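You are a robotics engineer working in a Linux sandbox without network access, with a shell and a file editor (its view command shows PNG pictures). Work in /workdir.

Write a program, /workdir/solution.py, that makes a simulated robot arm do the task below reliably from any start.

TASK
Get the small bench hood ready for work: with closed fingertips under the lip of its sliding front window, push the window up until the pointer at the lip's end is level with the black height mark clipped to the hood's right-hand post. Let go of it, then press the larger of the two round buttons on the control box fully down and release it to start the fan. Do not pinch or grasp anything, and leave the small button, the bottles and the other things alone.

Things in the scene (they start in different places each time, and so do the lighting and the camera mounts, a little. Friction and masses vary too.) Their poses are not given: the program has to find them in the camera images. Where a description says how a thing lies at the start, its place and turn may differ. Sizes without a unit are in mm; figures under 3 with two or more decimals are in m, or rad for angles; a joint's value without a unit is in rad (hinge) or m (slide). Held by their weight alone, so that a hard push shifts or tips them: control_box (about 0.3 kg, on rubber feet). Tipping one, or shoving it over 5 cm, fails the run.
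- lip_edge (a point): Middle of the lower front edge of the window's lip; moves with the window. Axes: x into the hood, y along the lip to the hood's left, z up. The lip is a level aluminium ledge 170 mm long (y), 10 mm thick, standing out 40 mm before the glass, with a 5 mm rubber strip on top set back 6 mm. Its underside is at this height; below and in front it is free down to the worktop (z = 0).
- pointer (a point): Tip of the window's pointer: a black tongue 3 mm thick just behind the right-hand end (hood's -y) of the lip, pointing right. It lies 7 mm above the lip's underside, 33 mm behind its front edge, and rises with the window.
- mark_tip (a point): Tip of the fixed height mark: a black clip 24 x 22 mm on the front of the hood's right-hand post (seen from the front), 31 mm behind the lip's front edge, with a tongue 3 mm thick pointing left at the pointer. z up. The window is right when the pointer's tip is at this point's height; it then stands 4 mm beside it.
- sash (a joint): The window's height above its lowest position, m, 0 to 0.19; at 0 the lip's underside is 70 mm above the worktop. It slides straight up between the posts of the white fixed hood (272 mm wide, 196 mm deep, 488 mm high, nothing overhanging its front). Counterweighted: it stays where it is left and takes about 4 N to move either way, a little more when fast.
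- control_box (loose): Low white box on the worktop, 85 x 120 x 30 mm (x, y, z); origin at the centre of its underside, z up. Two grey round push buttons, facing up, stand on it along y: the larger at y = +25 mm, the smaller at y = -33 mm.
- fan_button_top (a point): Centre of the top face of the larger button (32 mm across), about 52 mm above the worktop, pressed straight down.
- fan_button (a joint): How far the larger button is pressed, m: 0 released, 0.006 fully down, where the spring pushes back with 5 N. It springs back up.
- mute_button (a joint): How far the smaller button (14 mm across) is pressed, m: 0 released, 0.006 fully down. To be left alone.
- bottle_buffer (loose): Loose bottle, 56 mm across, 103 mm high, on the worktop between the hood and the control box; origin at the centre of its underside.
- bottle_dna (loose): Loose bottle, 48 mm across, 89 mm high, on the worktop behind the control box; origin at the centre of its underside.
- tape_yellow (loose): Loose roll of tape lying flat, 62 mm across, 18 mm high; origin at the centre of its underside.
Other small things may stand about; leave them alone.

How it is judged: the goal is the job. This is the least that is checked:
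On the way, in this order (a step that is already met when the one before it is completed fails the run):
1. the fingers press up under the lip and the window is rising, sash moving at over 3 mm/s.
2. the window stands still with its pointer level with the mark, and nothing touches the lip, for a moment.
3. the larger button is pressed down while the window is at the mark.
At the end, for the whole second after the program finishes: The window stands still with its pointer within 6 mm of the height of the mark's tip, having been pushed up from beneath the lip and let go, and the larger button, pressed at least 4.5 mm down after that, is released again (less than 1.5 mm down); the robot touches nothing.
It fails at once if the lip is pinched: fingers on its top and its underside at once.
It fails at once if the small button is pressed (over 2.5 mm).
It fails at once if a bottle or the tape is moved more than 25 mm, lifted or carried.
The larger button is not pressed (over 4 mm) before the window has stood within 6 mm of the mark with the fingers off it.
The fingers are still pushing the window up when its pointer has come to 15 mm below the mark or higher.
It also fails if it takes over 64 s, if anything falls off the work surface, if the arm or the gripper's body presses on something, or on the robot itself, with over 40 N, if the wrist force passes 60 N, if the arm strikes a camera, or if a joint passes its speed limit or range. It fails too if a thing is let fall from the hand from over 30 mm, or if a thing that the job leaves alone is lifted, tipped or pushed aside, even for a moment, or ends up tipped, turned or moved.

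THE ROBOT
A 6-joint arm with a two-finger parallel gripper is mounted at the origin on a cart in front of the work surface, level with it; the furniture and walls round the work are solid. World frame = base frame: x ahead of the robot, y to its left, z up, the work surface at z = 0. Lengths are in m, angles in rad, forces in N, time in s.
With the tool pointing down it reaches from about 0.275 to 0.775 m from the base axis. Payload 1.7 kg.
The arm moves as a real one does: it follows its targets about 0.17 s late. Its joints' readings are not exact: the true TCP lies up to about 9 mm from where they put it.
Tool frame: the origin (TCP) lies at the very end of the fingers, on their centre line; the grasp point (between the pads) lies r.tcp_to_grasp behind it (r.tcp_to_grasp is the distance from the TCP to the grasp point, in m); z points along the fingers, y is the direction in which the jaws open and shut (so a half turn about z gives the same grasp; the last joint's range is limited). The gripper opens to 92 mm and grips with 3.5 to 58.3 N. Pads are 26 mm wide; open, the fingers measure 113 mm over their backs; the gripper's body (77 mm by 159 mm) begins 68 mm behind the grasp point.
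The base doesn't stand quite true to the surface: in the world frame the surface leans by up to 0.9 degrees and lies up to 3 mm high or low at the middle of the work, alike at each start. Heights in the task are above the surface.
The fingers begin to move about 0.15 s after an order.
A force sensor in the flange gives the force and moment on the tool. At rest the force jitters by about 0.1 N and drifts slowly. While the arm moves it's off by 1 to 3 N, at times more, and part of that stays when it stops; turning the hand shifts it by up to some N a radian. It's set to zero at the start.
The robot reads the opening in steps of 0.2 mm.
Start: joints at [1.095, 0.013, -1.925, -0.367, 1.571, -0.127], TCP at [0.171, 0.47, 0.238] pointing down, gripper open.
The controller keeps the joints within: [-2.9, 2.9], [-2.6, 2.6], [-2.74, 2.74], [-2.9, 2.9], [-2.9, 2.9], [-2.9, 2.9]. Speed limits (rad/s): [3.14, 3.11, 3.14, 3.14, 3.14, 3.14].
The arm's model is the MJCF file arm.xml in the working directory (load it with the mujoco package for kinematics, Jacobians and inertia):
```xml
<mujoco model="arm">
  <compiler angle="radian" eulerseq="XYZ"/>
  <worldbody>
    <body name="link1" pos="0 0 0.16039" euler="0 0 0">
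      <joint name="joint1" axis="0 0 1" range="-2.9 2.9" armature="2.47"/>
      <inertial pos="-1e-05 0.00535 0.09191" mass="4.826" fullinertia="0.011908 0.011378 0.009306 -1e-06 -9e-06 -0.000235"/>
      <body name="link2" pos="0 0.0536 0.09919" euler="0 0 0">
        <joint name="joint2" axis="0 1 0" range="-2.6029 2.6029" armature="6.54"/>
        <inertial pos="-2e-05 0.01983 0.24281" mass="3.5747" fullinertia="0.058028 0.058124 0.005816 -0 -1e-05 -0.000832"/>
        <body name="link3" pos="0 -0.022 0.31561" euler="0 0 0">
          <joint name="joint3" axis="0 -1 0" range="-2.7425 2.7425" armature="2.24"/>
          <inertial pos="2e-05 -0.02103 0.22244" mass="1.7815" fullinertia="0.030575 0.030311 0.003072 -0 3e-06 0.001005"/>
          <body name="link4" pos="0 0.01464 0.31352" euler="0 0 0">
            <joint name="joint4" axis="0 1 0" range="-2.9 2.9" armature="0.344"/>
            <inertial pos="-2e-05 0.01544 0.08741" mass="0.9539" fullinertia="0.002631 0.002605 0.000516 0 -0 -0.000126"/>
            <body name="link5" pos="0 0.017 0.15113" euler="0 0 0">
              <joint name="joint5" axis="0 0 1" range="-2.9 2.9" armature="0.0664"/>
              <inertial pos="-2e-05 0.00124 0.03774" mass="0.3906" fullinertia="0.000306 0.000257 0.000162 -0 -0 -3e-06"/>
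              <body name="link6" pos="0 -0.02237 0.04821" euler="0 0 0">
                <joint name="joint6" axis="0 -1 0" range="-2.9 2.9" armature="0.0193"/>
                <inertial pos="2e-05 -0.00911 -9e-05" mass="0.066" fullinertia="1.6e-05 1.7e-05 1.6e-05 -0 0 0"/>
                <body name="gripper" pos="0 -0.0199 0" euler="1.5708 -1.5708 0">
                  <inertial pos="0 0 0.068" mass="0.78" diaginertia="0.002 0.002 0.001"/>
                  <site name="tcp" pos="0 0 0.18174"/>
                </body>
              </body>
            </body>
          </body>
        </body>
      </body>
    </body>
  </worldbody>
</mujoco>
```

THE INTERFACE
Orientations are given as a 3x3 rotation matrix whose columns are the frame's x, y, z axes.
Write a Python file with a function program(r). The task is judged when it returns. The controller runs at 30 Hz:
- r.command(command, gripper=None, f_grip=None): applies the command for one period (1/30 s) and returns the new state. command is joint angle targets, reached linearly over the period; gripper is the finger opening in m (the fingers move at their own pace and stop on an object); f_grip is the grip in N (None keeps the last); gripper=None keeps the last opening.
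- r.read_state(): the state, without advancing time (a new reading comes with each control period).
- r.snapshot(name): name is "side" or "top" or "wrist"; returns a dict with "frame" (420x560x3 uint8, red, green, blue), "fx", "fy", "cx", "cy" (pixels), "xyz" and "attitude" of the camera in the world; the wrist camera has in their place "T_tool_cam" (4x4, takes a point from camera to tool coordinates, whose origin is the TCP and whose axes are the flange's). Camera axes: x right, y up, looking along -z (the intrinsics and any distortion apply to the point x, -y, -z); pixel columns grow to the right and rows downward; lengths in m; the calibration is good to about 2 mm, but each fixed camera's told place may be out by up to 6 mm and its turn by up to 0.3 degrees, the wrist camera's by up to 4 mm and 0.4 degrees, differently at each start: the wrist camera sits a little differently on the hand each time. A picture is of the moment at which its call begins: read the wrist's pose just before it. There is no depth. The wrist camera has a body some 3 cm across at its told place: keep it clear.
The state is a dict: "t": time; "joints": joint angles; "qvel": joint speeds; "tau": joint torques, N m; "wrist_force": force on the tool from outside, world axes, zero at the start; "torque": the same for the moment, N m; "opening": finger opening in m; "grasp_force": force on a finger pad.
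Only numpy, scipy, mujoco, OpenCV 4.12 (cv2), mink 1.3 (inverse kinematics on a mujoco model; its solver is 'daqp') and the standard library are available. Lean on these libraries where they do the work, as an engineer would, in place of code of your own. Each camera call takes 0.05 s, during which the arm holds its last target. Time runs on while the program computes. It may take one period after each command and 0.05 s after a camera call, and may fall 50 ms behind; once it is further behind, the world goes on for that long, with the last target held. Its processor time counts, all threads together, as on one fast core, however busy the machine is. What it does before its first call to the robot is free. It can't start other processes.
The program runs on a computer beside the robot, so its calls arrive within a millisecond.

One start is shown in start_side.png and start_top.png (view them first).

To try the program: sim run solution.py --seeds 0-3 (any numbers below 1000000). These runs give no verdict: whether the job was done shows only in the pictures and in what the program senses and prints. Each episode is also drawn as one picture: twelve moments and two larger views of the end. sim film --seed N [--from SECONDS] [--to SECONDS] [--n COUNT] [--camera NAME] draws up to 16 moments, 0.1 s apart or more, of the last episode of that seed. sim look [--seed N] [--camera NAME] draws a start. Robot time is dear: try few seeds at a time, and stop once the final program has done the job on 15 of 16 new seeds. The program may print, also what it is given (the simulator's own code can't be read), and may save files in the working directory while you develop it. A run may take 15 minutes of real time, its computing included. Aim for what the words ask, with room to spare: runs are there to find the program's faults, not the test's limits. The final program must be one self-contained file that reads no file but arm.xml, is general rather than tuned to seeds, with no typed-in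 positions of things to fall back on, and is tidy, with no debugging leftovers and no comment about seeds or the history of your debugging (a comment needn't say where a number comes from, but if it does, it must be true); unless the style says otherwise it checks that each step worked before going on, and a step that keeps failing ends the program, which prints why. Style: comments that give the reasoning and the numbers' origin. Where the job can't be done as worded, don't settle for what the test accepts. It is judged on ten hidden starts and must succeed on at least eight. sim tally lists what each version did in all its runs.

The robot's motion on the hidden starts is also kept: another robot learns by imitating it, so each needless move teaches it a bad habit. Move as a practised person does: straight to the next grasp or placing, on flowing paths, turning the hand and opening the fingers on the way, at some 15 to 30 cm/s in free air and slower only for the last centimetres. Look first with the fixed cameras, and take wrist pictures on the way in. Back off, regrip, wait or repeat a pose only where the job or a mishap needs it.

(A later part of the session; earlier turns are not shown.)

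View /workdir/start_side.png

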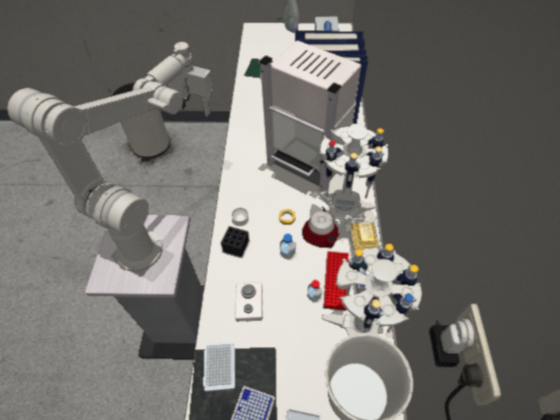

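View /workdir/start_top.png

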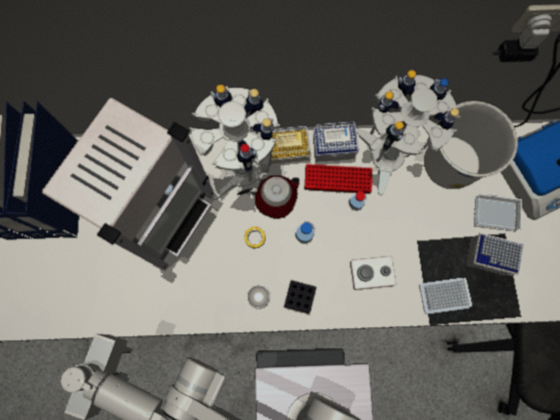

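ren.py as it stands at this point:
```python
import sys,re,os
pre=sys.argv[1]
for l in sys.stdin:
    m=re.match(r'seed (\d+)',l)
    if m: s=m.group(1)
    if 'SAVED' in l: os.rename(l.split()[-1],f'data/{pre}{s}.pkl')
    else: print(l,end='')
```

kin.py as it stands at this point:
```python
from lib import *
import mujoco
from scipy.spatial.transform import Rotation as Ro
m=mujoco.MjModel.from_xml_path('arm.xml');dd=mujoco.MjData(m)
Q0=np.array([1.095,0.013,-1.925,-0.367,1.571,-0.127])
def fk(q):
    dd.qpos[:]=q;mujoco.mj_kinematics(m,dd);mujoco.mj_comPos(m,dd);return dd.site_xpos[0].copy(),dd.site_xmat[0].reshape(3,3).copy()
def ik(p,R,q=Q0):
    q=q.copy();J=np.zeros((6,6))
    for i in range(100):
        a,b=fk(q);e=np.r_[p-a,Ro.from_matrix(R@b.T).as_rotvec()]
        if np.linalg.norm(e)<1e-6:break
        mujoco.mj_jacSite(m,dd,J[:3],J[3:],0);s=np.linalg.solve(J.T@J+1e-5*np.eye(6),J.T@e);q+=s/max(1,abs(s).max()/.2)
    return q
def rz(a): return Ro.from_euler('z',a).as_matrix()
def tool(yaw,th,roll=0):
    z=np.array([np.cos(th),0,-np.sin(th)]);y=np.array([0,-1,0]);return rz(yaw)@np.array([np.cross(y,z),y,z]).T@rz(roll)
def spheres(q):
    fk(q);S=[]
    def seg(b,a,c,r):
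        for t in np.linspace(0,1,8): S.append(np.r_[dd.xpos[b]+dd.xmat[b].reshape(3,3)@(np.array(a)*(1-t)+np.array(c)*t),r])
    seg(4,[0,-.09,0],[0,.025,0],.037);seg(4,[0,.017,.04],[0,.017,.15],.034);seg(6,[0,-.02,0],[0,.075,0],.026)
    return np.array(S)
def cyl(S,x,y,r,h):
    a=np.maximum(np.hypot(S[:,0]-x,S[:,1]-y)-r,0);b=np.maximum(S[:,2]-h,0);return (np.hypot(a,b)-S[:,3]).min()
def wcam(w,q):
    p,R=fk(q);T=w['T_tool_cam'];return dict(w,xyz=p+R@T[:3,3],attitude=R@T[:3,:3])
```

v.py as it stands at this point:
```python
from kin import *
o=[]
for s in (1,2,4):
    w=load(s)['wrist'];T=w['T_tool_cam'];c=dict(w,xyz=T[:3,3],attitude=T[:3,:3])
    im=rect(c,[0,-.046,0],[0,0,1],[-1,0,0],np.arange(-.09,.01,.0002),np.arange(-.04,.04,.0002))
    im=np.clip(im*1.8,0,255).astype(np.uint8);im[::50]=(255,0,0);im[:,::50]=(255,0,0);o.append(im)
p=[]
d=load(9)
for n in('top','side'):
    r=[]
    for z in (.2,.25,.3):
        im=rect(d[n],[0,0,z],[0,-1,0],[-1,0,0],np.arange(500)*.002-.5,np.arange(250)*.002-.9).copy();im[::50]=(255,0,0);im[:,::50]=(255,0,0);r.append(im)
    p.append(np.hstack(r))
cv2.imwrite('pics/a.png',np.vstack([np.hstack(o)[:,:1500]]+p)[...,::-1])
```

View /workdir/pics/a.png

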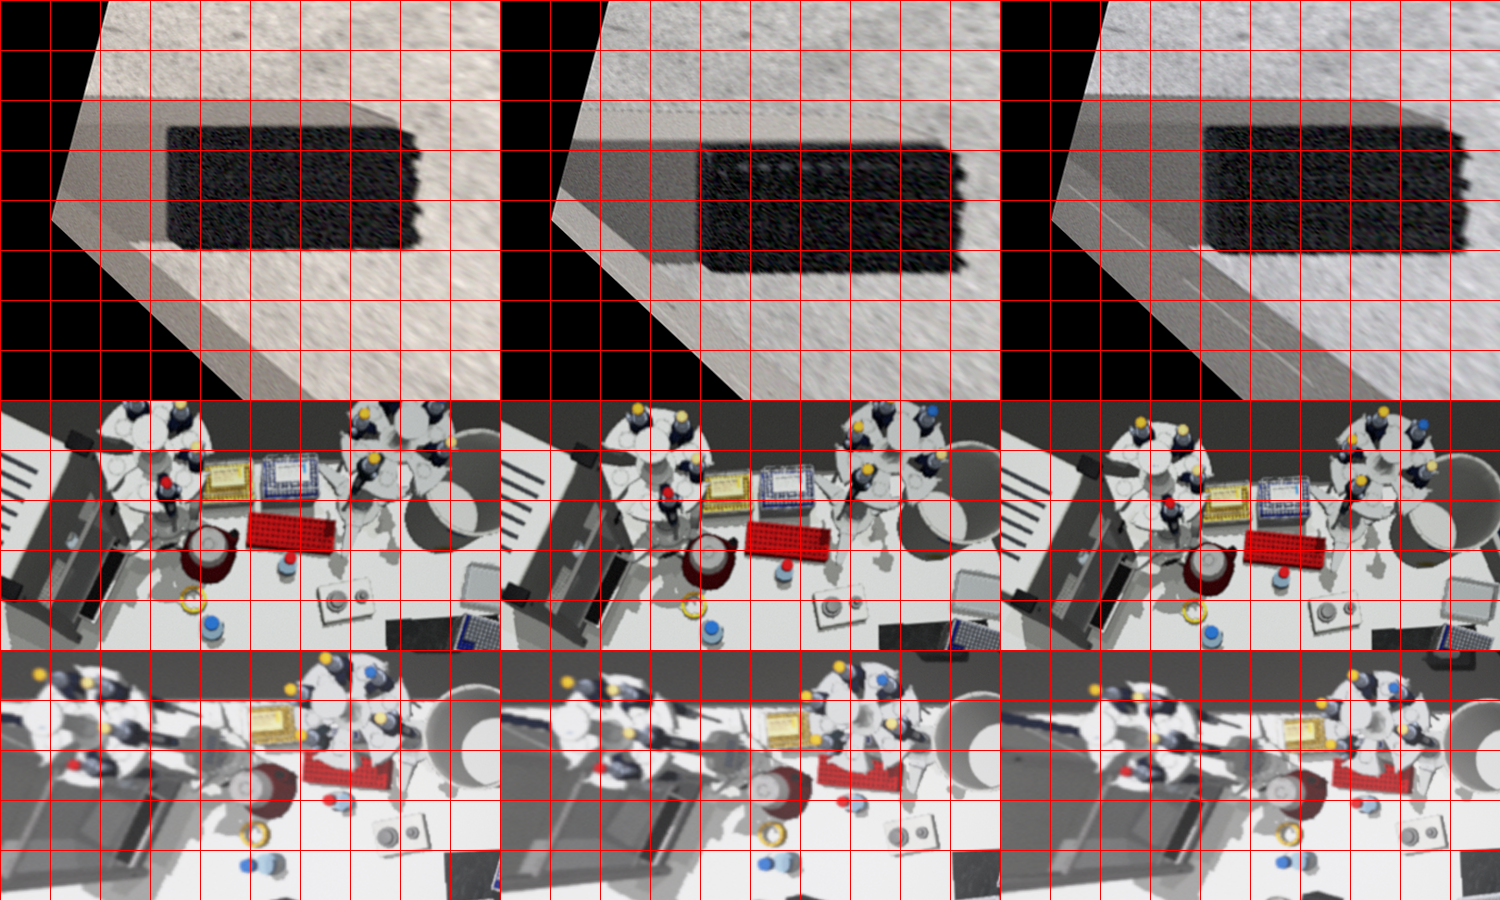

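```bash
cd /workdir; cat > base.py <<'E'
import itertools

import cv2
import mink
import mujoco
import numpy as np
from scipy.interpolate import BSpline
from scipy.ndimage import gaussian_filter1d, map_coordinates
from scipy.optimize import least_squares
from scipy.spatial.transform import Rotation

cv2.setNumThreads(1)
PERIOD = 1 / 30
X, Y, Z = np.eye(3)

def about_z(a):
    return Rotation.from_rotvec(a * Z).as_matrix()

def hand_axes(yaw, slope, swivel):
    along = np.array([np.cos(slope), 0, -np.sin(slope)])
    return about_z(yaw) @ np.column_stack([np.cross(-Y, along), -Y, along]) @ Rotation.from_rotvec(swivel * X).as_matrix()

class Arm:
    def __init__(self, r):
        self.model = mujoco.MjModel.from_xml_path("arm.xml")
        self.config = mink.Configuration(self.model)
        self.task = mink.FrameTask("tcp", "site", position_cost=1.0, orientation_cost=0.3, lm_damping=0.1)
        self.r = r
        self.state = r.read_state()
        self.target = self.state["joints"].copy()
        p, axes = self.tcp()
        self.pose = np.r_[p, np.arctan2(axes[1, 0], axes[0, 0]), np.pi / 2, 0]
    def tcp(self):
        self.config.update(self.state["joints"])
        site = self.config.data.site("tcp")
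        return site.xpos.copy(), site.xmat.reshape(3, 3).copy()
    def solve(self, pose, seed):
        self.config.update(seed)
        self.task.set_target(mink.SE3.from_rotation_and_translation(mink.SO3.from_matrix(hand_axes(*pose[3:])), pose[:3]))
        for _ in range(40):
            if np.linalg.norm(self.task.compute_error(self.config)) < 2e-5:
                return self.config.q
            self.config.integrate_inplace(mink.solve_ik(self.config, [self.task], 1.0, "daqp", damping=1e-8), 1.0)
    def step(self, pose):
        self.target = self.solve(pose, self.target); self.pose = pose
        self.state = self.r.command(self.target, gripper=0.0, f_grip=20)

def path(points, v=.25, acc=.6):
    points = np.array(points); k = min(3, len(points) - 1)
    knots = np.r_[[0] * k, np.linspace(0, 1, len(points) - k + 1), [1] * k]
    P = BSpline(knots, points, k)(np.linspace(0, 1, 400))
    s = np.r_[0, np.cumsum(np.linalg.norm(np.diff(P, axis=0) * [1, 1, 1, .2, .2, .2], axis=1))]
    sp = np.minimum(v, np.sqrt(2 * acc * np.minimum(s, s[-1] - s)))
    t = np.r_[0, np.cumsum(2 * np.diff(s) / (sp[1:] + sp[:-1]))]
    T = np.arange(PERIOD, t[-1] + PERIOD, PERIOD)
    return np.column_stack([np.interp(T, t, c) for c in P.T])
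E
cp base.py survey.py; cat >> survey.py <<'E'
import pickle,os,time
def program(r):
    a=Arm(r);lip=np.array([.506,.304,0]);yaw=.921;D=np.radians
    H=lambda x,y,z,th,sw=0:np.r_[lip+about_z(yaw)@[x,y,z],yaw,D(th),D(sw)]
    pics=[];log=[]
    def snap(tag): 
        st=r.read_state();pics.append((tag,st,r.snapshot('wrist')))
    def go(pts,at=()):
        P=path([a.pose]+pts)
        for i,p in enumerate(P):
            a.step(p);log.append((p,a.state))
            if i in [int(f*len(P)) for f in at]: snap('moving')
        for i in range(14): a.step(p);log.append((p,a.state))
        snap('still')
    go([H(-.17,.25,.23,75),H(-.17,.05,.2,55),H(-.10,0,.15,52)],(.6,.75))
    go([H(-.04,0,.09,52)])
    go([H(-.04,0,.17,35)])
    go([H(-.05,-.03,.21,25,-10)])
    go([H(-.05,.06,.18,40,-20)])
    b=np.array([.485,-.037,0])
    go([H(-.15,.0,.2,60),np.r_[b+[0,0,.22],yaw,np.pi/2,0],np.r_[b+[0,0,.12],yaw,np.pi/2,0]],(.75,))
    n='data/v%d.pkl'%os.getpid();pickle.dump((pics,log),open(n,'wb'));print('SAVED',n)
E
sim run survey.py --seeds 0 | python3 ren.py v
cat > v.py <<'E'
from kin import *
pics,log=load(0,'v')
o=[p[2]['frame'] for p in pics]
cv2.imwrite('pics/a.png',np.vstack([np.hstack(o[i:i+3]) for i in (0,3,6)])[...,::-1])
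E
python3 v.py
```

View /workdir/pics/a.png

```text
seed 0: ran (12.12 s)
  peaks (forces smoothed over 0.04 s; joint_speed as a share of its limit): {'wrist_N': 0.73, 'joint_speed': 0.64}
  printed:
seed 0 drawn, picture: /workdir/pics/film_17_0.png
1 run
```

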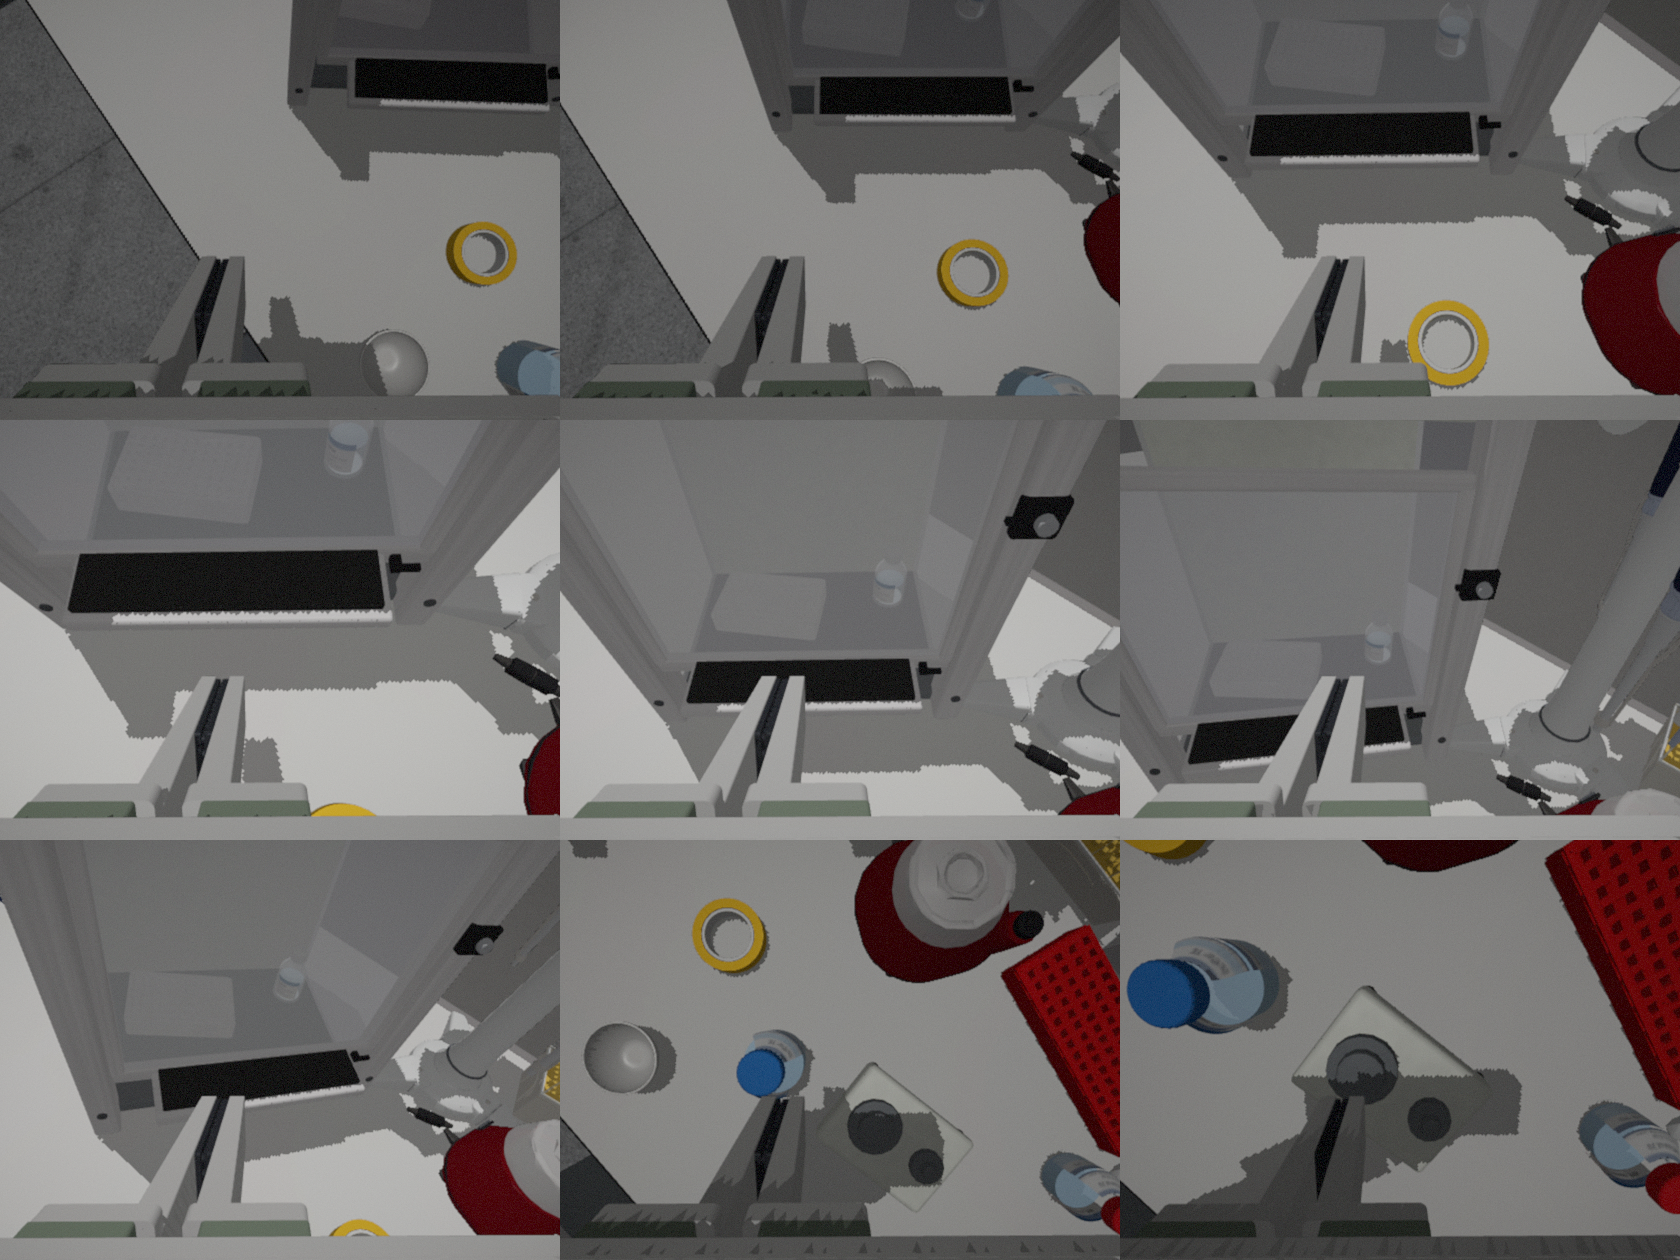

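```bash
cd /workdir; cat > v.py <<'E'
from kin import *
from scipy.optimize import least_squares
pics,log=load(0,'v')
C=[wcam(p[2],p[1]['joints']) for p in pics]
def corners(c):
    g=cv2.resize(cv2.GaussianBlur(c['frame'].mean(2).astype(np.float32),(0,0),.6),None,fx=4,fy=4)
    cs,_=cv2.findContours((g<48).astype(np.uint8),cv2.RETR_LIST,cv2.CHAIN_APPROX_NONE)
    u=(proj(c,np.array([.506,.304,.09])+rz(.921)@[.025,-.02,0])+.5)*4
    k=[k for k in cs if cv2.pointPolygonTest(k,tuple(u),False)>0][0]
    return (k[:,0]+.5)/4-.5
K={i:corners(C[i]) for i in (1,2,3)}
def res(x,i,L,W):
    c=C[i];k=K[i];d=np.c_[(k[:,0]-c['cx'])/c['fx'],-(k[:,1]-c['cy'])/c['fy'],-np.ones(len(k))]@c['attitude'].T
    P=(c['xyz']+d*((x[2]-c['xyz'][2])/d[:,2:])-x[:3])@rz(x[3])
    return np.maximum(abs(P[:,0])-W/2,abs(P[:,1])-L/2)*1000
for L,W in((.156,.035),(.158,.035),(.160,.036),(.162,.036),(.164,.036)):
  for i in K:
    s=least_squares(res,[.52,.32,.09,.92],args=(i,L,W),loss='soft_l1',f_scale=.3);print(L,i,s.x.round(4),np.abs(s.fun).mean().round(2))
o=[]
for i,(u,v) in ((3,(403,145)),(4,(370,250)),(5,(295,295)),(6,(360,217)),(4,(480,97)),(5,(358,165)),(6,(478,100)),(4,(222,270))):
    o.append(np.clip(cv2.resize(C[i]['frame'][v-40:v+40,u-40:u+40],None,fx=6,fy=6,interpolation=cv2.INTER_CUBIC)*1.7,0,255))
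cv2.imwrite('pics/a.png',np.vstack([np.hstack(o[:4]),np.hstack(o[4:])])[...,::-1])
for i,(p,s) in enumerate(log):
    if i%6==0: print(round(s['t'],2),((fk(s['joints'])[0]-p[:3])*1000).round(1),s['wrist_force'].round(1),s['qvel'].round(1),s['opening'],s['grasp_force'])
E
python3 v.py
```

View /workdir/pics/a.png

```text
0.156 1 [0.5157 0.3186 0.1022 0.935 ] 0.1
0.156 2 [0.5184 0.3175 0.0983 0.9383] 0.1
0.156 3 [0.5195 0.3189 0.0963 0.936 ] 0.28
0.158 1 [0.5173 0.3197 0.0995 0.9351] 0.22
0.158 2 [0.5192 0.3188 0.0961 0.9384] 0.17
0.158 3 [0.5199 0.3198 0.0948 0.9361] 0.11
0.16 1 [0.52   0.3214 0.0951 0.935 ] 0.11
0.16 2 [0.5205 0.3212 0.0924 0.9383] 0.12
0.16 3 [0.5207 0.3215 0.0919 0.936 ] 0.32
0.162 1 [0.5216 0.3224 0.0924 0.9351] 0.18
0.162 2 [0.5213 0.3226 0.0902 0.9384] 0.14
0.162 3 [0.521  0.3223 0.0904 0.936 ] 0.15
0.164 1 [0.5231 0.3234 0.0899 0.9352] 0.34
0.164 2 [0.522  0.3239 0.0881 0.9384] 0.29
0.164 3 [0.5215 0.3233 0.0888 0.9361] 0.07
0.03 [-0.1  0.6  0. ] [ 0.3  0.1 -0.1] [-0.  0. -0.  0. -0. -0.] 0.09196 0.0
0.23 [-3.5 12.1  0.4] [-1.4  0.3 -0.8] [-0.1 -0.1 -0.2 -0.2  0.   0. ] 0.079376 0.0
0.43 [-10.   27.4   1.6] [-0.5  0.3  0.1] [-0.2 -0.5 -0.7 -0.4  0.   0. ] 0.02783 0.0
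0.63 [-16.2  32.3   3.1] [-0.1  1.1  0. ] [-0.4 -0.6 -0.9 -0.6  0.1 -0.1] 0.000726 0.0
0.83 [-20.5  30.8   4.6] [-0.8 -0.3  2.1] [-0.6 -0.5 -0.8 -0.7  0.1 -0.3] 0.000484 0.0
1.03 [-24.1  28.7   6. ] [1.1 0.6 2.7] [-0.7 -0.2 -0.6 -0.8  0.2 -0.4] 0.000484 0.0
1.23 [-27.1  26.2   8.8] [ 1.  -0.6  1.7] [-0.8  0.1 -0.5 -1.   0.3 -0.5] 0.000484 0.0
1.48 [-24.9  17.7   8.9] [ 0.9 -0.6  2.3] [-0.5  0.5 -0.2 -0.8  0.3 -0.4] 0.000484 0.0
1.68 [-32.2  17.3  15.5] [ 0.4 -0.9  3.5] [-0.6  1.1  0.  -1.2  0.4 -0.4] 0.000484 0.0
1.93 [-32.2   7.   14. ] [ 1.5 -0.8  4.4] [-0.3  1.   0.3 -0.8  0.3 -0.2] 0.000484 0.0
2.13 [-21.1  -0.6  11.5] [ 1.2 -1.   3.6] [-0.1  0.8  0.4 -0.5  0.2 -0.1] 0.000484 0.0
2.33 [-5.9 -0.6  2.5] [ 1.7 -0.6  3.4] [-0.   0.3  0.2 -0.1  0.   0. ] 0.000484 0.0
2.53 [-1.3  0.2  1.2] [ 0.3 -1.6  4. ] [-0.  0.  0. -0.  0. -0.] 0.000484 0.0
2.73 [-0.4  0.1  0.9] [ 1.1 -1.4  3.4] [-0.  0.  0. -0.  0. -0.] 0.000484 0.0
2.98 [-3.1 -4.5  5.9] [ 1.  -1.4  4.2] [-0.   0.1  0.1 -0.1 -0.  -0. ] 0.000484 0.0
3.18 [ -9.3 -16.4  19.7] [ 0.6 -2.4  4.3] [ 0.2  0.5  0.3 -0.3 -0.1  0.1] 0.000484 0.0
3.38 [ -9.1 -16.7  19. ] [ 1.3 -1.3  3.8] [ 0.2  0.7  0.5 -0.2 -0.1  0.2] 0.000484 0.0
3.58 [-2.4 -6.8  4.6] [ 1.1 -1.2  3.7] [ 0.1  0.3  0.3 -0.1 -0.   0.1] 0.000484 0.0
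3.78 [ 0.1 -1.7  0.2] [ 1.  -1.8  3.8] [ 0.  0.  0. -0. -0.  0.] 0.000484 0.0
3.98 [ 0.3 -0.5  0.9] [ 0.7 -1.5  4.2] [ 0.  0.  0. -0. -0.  0.] 0.000484 0.0
4.23 [ 0.1 -0.1 -3.9] [ 1.2 -1.5  3.9] [-0.  0.  0. -0.  0.  0.] 0.000484 0.0
4.43 [  0.1   2.7 -16.2] [ 0.8 -0.6  3.9] [-0.1  0.  -0.1 -0.3  0.2  0. ] 0.000484 0.0
4.63 [ -0.1   2.6 -24.4] [ 0.9 -1.3  4.3] [-0.2  0.1 -0.  -0.6  0.4  0.1] 0.000484 0.0
4.83 [ -0.5   2.  -13.8] [ 0.6 -2.3  5. ] [-0.1  0.1 -0.  -0.4  0.3  0.1] 0.000484 0.0
5.03 [-1.   1.3 -2.8] [ 0.3 -2.6  5.5] [-0.   0.   0.  -0.1  0.1  0. ] 0.000484 0.0
5.23 [-0.4  0.6 -0.3] [-0.1 -3.   6.1] [-0.  0.  0. -0.  0.  0.] 0.000484 0.0
5.48 [-0.2  0.3 -0.2] [-0.1 -2.6  5.6] [-0.  0.  0. -0.  0.  0.] 0.000484 0.0
5.68 [-3.5  5.1 -6.6] [ 0.3 -2.6  5.7] [-0.   0.1  0.  -0.2 -0.   0.1] 0.000484 0.0
5.88 [ -6.7  10.1 -14.1] [ 0.4 -3.6  6.5] [-0.1  0.2  0.2 -0.6 -0.1  0.3] 0.000484 0.0
6.08 [-3.4  5.6 -8.5] [-0.2 -1.8  5. ] [-0.1  0.2  0.2 -0.4 -0.1  0.2] 0.000484 0.0
6.28 [-0.4  0.8 -1.6] [-0.6 -3.   5.5] [-0.   0.   0.  -0.1 -0.   0.1] 0.000484 0.0
6.48 [-0.2  0.2  0.1] [-0.2 -2.8  6.3] [-0. -0.  0. -0. -0.  0.] 0.000484 0.0
6.73 [ 0.8 -0.6  0.4] [ 0.1 -2.7  6.3] [ 0.  0.  0.  0. -0. -0.] 0.000484 0.0
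6.93 [ 12.4 -10.6   2.6] [ 0.4 -3.1  6.8] [ 0.2 -0.  -0.2 -0.  -0.3  0. ] 0.000484 0.0
7.13 [ 23.8 -19.2   6.2] [ 0.2 -2.7  6.9] [ 0.6 -0.2 -0.3  0.  -0.9  0.1] 0.000484 0.0
7.33 [ 19.6 -15.2   5.7] [ 0.5 -2.6  5.1] [ 0.7 -0.2 -0.3  0.2 -1.   0.2] 0.000484 0.0
7.53 [ 7.4 -5.8  1.9] [ 1.3 -1.   5.1] [ 0.3 -0.1 -0.1  0.2 -0.5  0.1] 0.000484 0.0
7.73 [ 1.4 -1.4 -0.3] [ 1.3 -1.1  4.6] [ 0.  -0.  -0.   0.  -0.1  0. ] 0.000484 0.0
7.93 [ 0.7 -0.8 -0.2] [ 1.9 -1.4  4.6] [ 0. -0. -0.  0. -0.  0.] 0.000484 0.0
8.18 [ 0.4  1.9 -0.5] [ 1.7 -1.6  5. ] [ 0. -0. -0.  0. -0. -0.] 0.000484 0.0
8.38 [-0.6 17.1 -4. ] [-0.1 -1.3  5.3] [-0.3 -0.4 -0.3  0.3  0.3 -0.2] 0.000484 0.0
8.58 [-1.5 31.3 -7.1] [ 0.9 -1.1  3.1] [-0.6 -1.  -0.5  1.1  0.6 -0.6] 0.000484 0.0
8.78 [-3.1 34.7 -6.1] [ 2.7 -1.1  4.3] [-0.6 -1.4 -0.3  1.8  0.4 -0.7] 0.000484 0.0
8.98 [-5.1 35.4 -3.7] [ 0.8 -1.2  4.7] [-0.5 -1.2  0.   2.   0.1 -0.7] 0.000484 0.0
9.18 [-7.5 36.4 -1.9] [ 1.4 -1.3  3.5] [-0.4 -0.7  0.4  1.7 -0.1 -0.6] 0.000484 0.0
9.38 [-8.6 36.6  1.3] [ 1.4 -0.7  2.1] [-0.4 -0.2  0.5  1.2 -0.2 -0.5] 0.000484 0.0
9.58 [-9.4 36.4  7.9] [ 1.7 -0.4  2.1] [-0.3  0.1  0.5  0.8 -0.3 -0.4] 0.000484 0.0
9.83 [-7.  26.2 14.5] [ 2.4 -0.   1.1] [-0.2  0.3  0.3  0.2 -0.3 -0.2] 0.000484 0.0
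10.03 [-5.9 18.4 25.5] [ 1.7  1.5 -1. ] [-0.1  0.5  0.2 -0.2 -0.3 -0.1] 0.000484 0.0
10.23 [-1.8  5.  13.6] [ 1.1 -0.3 -0.4] [-0.   0.3 -0.  -0.3 -0.1 -0. ] 0.000484 0.0
10.43 [-0.6  1.5  2.2] [ 1.8 -0.2 -0.6] [-0.   0.1 -0.  -0.1 -0.  -0. ] 0.000484 0.0
10.63 [0.  0.5 1.2] [ 1.8 -0.3  0.3] [-0.  0. -0. -0. -0. -0.] 0.000484 0.0
[ WARN:0@0.404] global loadsave.cpp:1063 imwrite_ Unsupported depth image for selected encoder is fallbacked to CV_8U.
```

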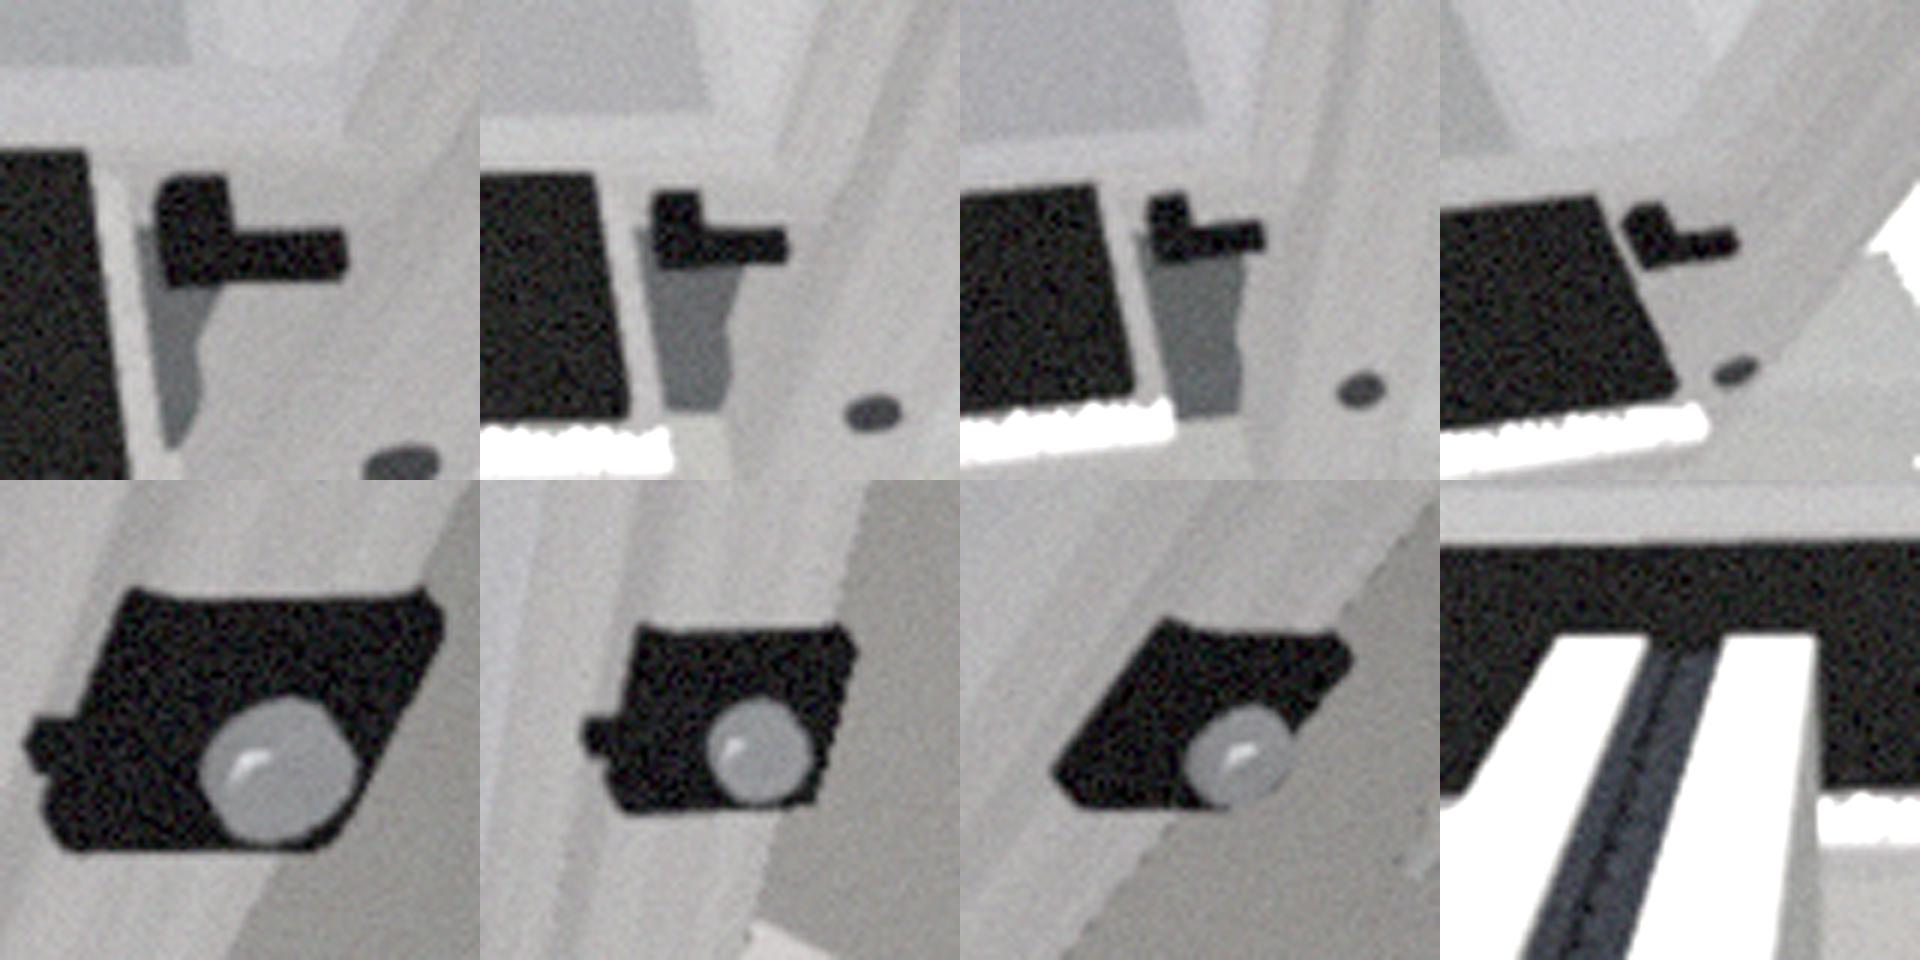

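```bash
cd /workdir; cat > vis.py <<'E'
from base import *
class View:
    def __init__(self, shot, position, axes):
        self.colour = shot["frame"]
        grey = cv2.cvtColor(self.colour, cv2.COLOR_RGB2GRAY).astype(np.float32)
        self.shade = np.log(cv2.GaussianBlur(grey, (0, 0), 0.7) + 10)
        self.position, self.axes = position, axes
        self.focal = np.array([shot["fx"], -shot["fy"]])
        self.centre = np.array([shot["cx"], shot["cy"]])
    def project(self, points):
        p = (points - self.position) @ self.axes
        return self.centre - self.focal * p[..., :2] / p[..., 2:]
    def sample(self, px):
        return map_coordinates(self.shade, [px[..., 1], px[..., 0]], order=1, cval=np.nan)
def outline(view, box, origin, yaw, spacing=4):
    corners = np.array(list(itertools.product(*box)))
    px = view.project(origin + corners @ about_z(yaw).T)
    hull = cv2.convexHull(px.astype(np.float32), returnPoints=False).ravel()
    points, normals = [], []
    for i, j in zip(hull, np.roll(hull, -1)):
        du, dv = px[j] - px[i]; length = np.hypot(du, dv)
        for f in np.linspace(0, 1, int(length / spacing) + 1)[1:-1]:
            points.append(corners[i] + f * (corners[j] - corners[i])); normals.append([dv / length, -du / length])
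    return np.array(points), np.array(normals)
def fit(view, box, origin, yaw, free):
    pose=np.r_[origin,yaw]
    for reach in (7,4,2.5):
        P,N=outline(view,box,pose[:3],pose[3],3)
        px=view.project(pose[:3]+P@about_z(pose[3]).T)
        t=np.arange(-reach,reach+.01,.25)
        line=px[:,None]+t[:,None]*N[:,None]
        rise=np.nan_to_num(np.exp(view.sample(line+N[:,None]))-np.exp(view.sample(line-N[:,None])))
        ok=rise.max(1)>10; e=line[np.arange(len(P)),rise.argmax(1)]
        def res(d):
            q=pose.copy();q[free]+=d
            return ((view.project(q[:3]+P@about_z(q[3]).T)-e)*N).sum(1)[ok]
        s=least_squares(res,np.zeros(len(free)),loss='cauchy',f_scale=reach/5,x_scale=.01);pose[free]+=s.x
    return pose,s.fun
E
cat > v.py <<'E'
from kin import *
from vis import View,fit
pics,log=load(0,'v')
C=[wcam(p[2],p[1]['joints']) for p in pics]
V=[View(c,c['xyz'],c['attitude']) for c in C]
o0=np.array([.508,.305,.077])
for xb in (.036,.038,.039,.04):
  for i in range(1,7):
    p,f=fit(V[i],[(.006,xb),(-.081,.081),(.01,.015)],o0,.936,[0,1,2,3]);print(xb,i,p.round(4),np.median(abs(f)).round(2),(abs(f)<.7).mean().round(2))
o=[];o2=[]
for i in (3,4,5,6):
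    p,f=fit(V[i],[(.006,.04),(-.081,.081),(.01,.015)],o0,.936,[0,1,2,3]);R=rz(p[3])
    def g(im):
        im=np.clip(im*1.7,0,255).astype(np.uint8);im[::50]=(255,0,0);im[:,::50]=(255,0,0);return im
    o.append(g(rect(C[i],p[:3]+R@[.033,-.075,.03],-R[:,1],[0,0,-1],np.arange(450)*1e-4,np.arange(400)*1e-4)))
    o2.append(g(rect(C[i],p[:3]+R@[.031,-.1,.16],-R[:,1],[0,0,-1],np.arange(450)*1e-4,np.arange(500)*1e-4)))
cv2.imwrite('pics/a.png',np.vstack([np.hstack(o),np.hstack(o2)])[...,::-1])
E
python3 v.py
```

View /workdir/pics/a.png

```text
0.036 1 [0.5088 0.3053 0.0772 0.9324] 0.48 0.52
0.036 2 [0.5083 0.3049 0.0758 0.9359] 0.48 0.55
0.036 3 [0.5078 0.3042 0.0765 0.9336] 0.19 1.0
0.036 4 [0.5106 0.3077 0.0749 0.9394] 0.27 0.6
0.036 5 [0.5103 0.3076 0.0744 0.9414] 0.42 0.58
0.036 6 [0.4989 0.2941 0.1024 0.9335] 0.24 0.87
0.038 1 [0.4961 0.3026 0.0931 0.934 ] 0.19 0.96
0.038 2 [0.5011 0.3004 0.088  0.9369] 0.2 0.97
0.038 3 [0.5095 0.2971 0.0856 0.9353] 0.22 0.96
0.038 4 [0.5014 0.3007 0.0871 0.9377] 0.19 0.96
0.038 5 [0.5084 0.3055 0.0744 0.929 ] 0.6 0.54
0.038 6 [0.5034 0.299  0.0897 0.934 ] 0.19 0.91
0.039 1 [0.5065 0.3013 0.0846 0.9338] 0.12 0.92
0.039 2 [0.5082 0.3005 0.0813 0.9372] 0.18 0.93
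0.039 3 [0.5055 0.3033 0.0806 0.9351] 0.25 0.91
0.039 4 [0.5084 0.3046 0.0756 0.9363] 0.49 0.7
0.039 5 [0.5082 0.3048 0.0746 0.9379] 0.29 0.75
0.039 6 [0.5078 0.3043 0.0776 0.933 ] 0.23 0.86
0.04 1 [0.509  0.3053 0.0769 0.9341] 0.17 0.97
0.04 2 [0.5084 0.3049 0.0755 0.937 ] 0.25 0.99
0.04 3 [0.5079 0.3042 0.0765 0.9356] 0.24 0.99
0.04 4 [0.5083 0.3047 0.0747 0.9377] 0.25 0.97
0.04 5 [0.5082 0.3049 0.0739 0.9399] 0.24 0.93
0.04 6 [0.5083 0.3045 0.0759 0.9338] 0.23 0.97
```

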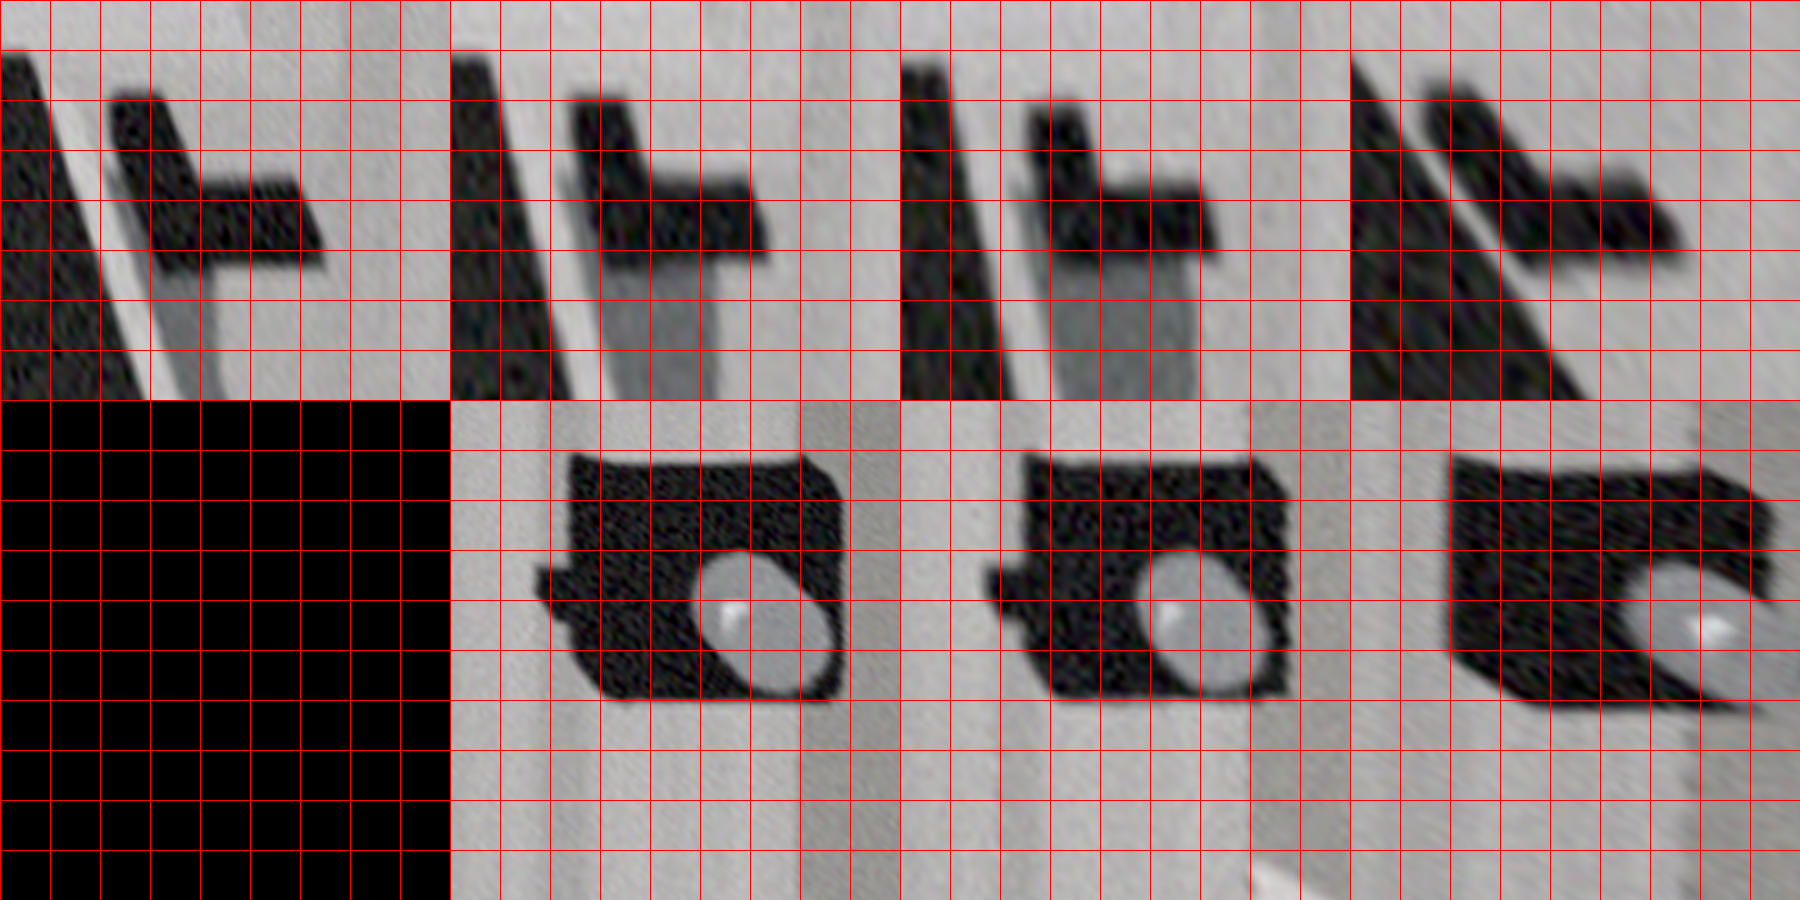

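```bash
cd /workdir; cat > v.py <<'E'
from kin import *
pics,log=load(0,'v')
C=[wcam(p[2],p[1]['joints']) for p in pics]
o=[]
for i in (7,8):
    R=rz(.244);r=[]
    for z in (.03,.04,.052):
        im=rect(C[i],np.array([.491,-.061,z])+R@[.05,.07,0],-R[:,1],-R[:,0],np.arange(650)*2e-4,np.arange(500)*2e-4)
        im=np.clip(im*2.,0,255).astype(np.uint8);im[::50,::3]=(255,0,0);im[::3,::50]=(255,0,0);r.append(im)
    o.append(np.hstack(r));print((C[i]['xyz']-[.491,-.061,0])@R)
cv2.imwrite('pics/a.png',np.vstack(o)[...,::-1])
H=np.load('data/H.npy')
for th,z in ((54,.064),(45,.115),(35,.165),(35,.2),(35,.26),(38,.15),(38,.2)):
    Q=[]
    for s,h in enumerate(H):
        if s==11: continue
        R=tool(h[2],np.radians(th));q=ik(np.r_[h[:2],z]+rz(h[2])@[-.146,-.02,0]-R@[.013,0,-.026],R);S=spheres(q);Q.append(np.r_[q,(S[:,2]-S[:,3]).min()])
    print(th,z,np.min(Q,0).round(3),np.max(Q,0).round(3))
E
python3 v.py
```

View /workdir/pics/a.png

```text
[0.04525719 0.10999095 0.36040786]
[0.07236107 0.05034294 0.28190965]
54 0.064 [ 0.206  0.952 -2.244 -2.196  1.845 -0.812  0.072] [ 0.546  1.047 -1.828 -1.714  2.056 -0.398  0.099]
45 0.115 [ 0.172  0.916 -2.272 -2.334  1.917 -0.781  0.077] [ 0.52   1.024 -1.852 -1.822  2.184 -0.369  0.109]
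35 0.165 [ 0.139  0.922 -2.257 -2.489  1.992 -0.712  0.076] [ 0.494  1.035 -1.829 -1.962  2.322 -0.319  0.107]
35 0.2 [ 0.139  0.783 -2.313 -2.405  1.992 -0.712  0.111] [ 0.494  0.925 -1.875 -1.887  2.322 -0.319  0.142]
35 0.26 [ 0.139  0.539 -2.374 -2.218  1.992 -0.712  0.171] [ 0.494  0.74  -1.923 -1.732  2.322 -0.319  0.202]
38 0.15 [ 0.149  0.918 -2.266 -2.444  1.971 -0.737  0.076] [ 0.501  1.03  -1.841 -1.919  2.281 -0.337  0.108]
38 0.2 [ 0.149  0.717 -2.341 -2.317  1.971 -0.737  0.126] [ 0.501  0.872 -1.901 -1.807  2.281 -0.337  0.158]
```

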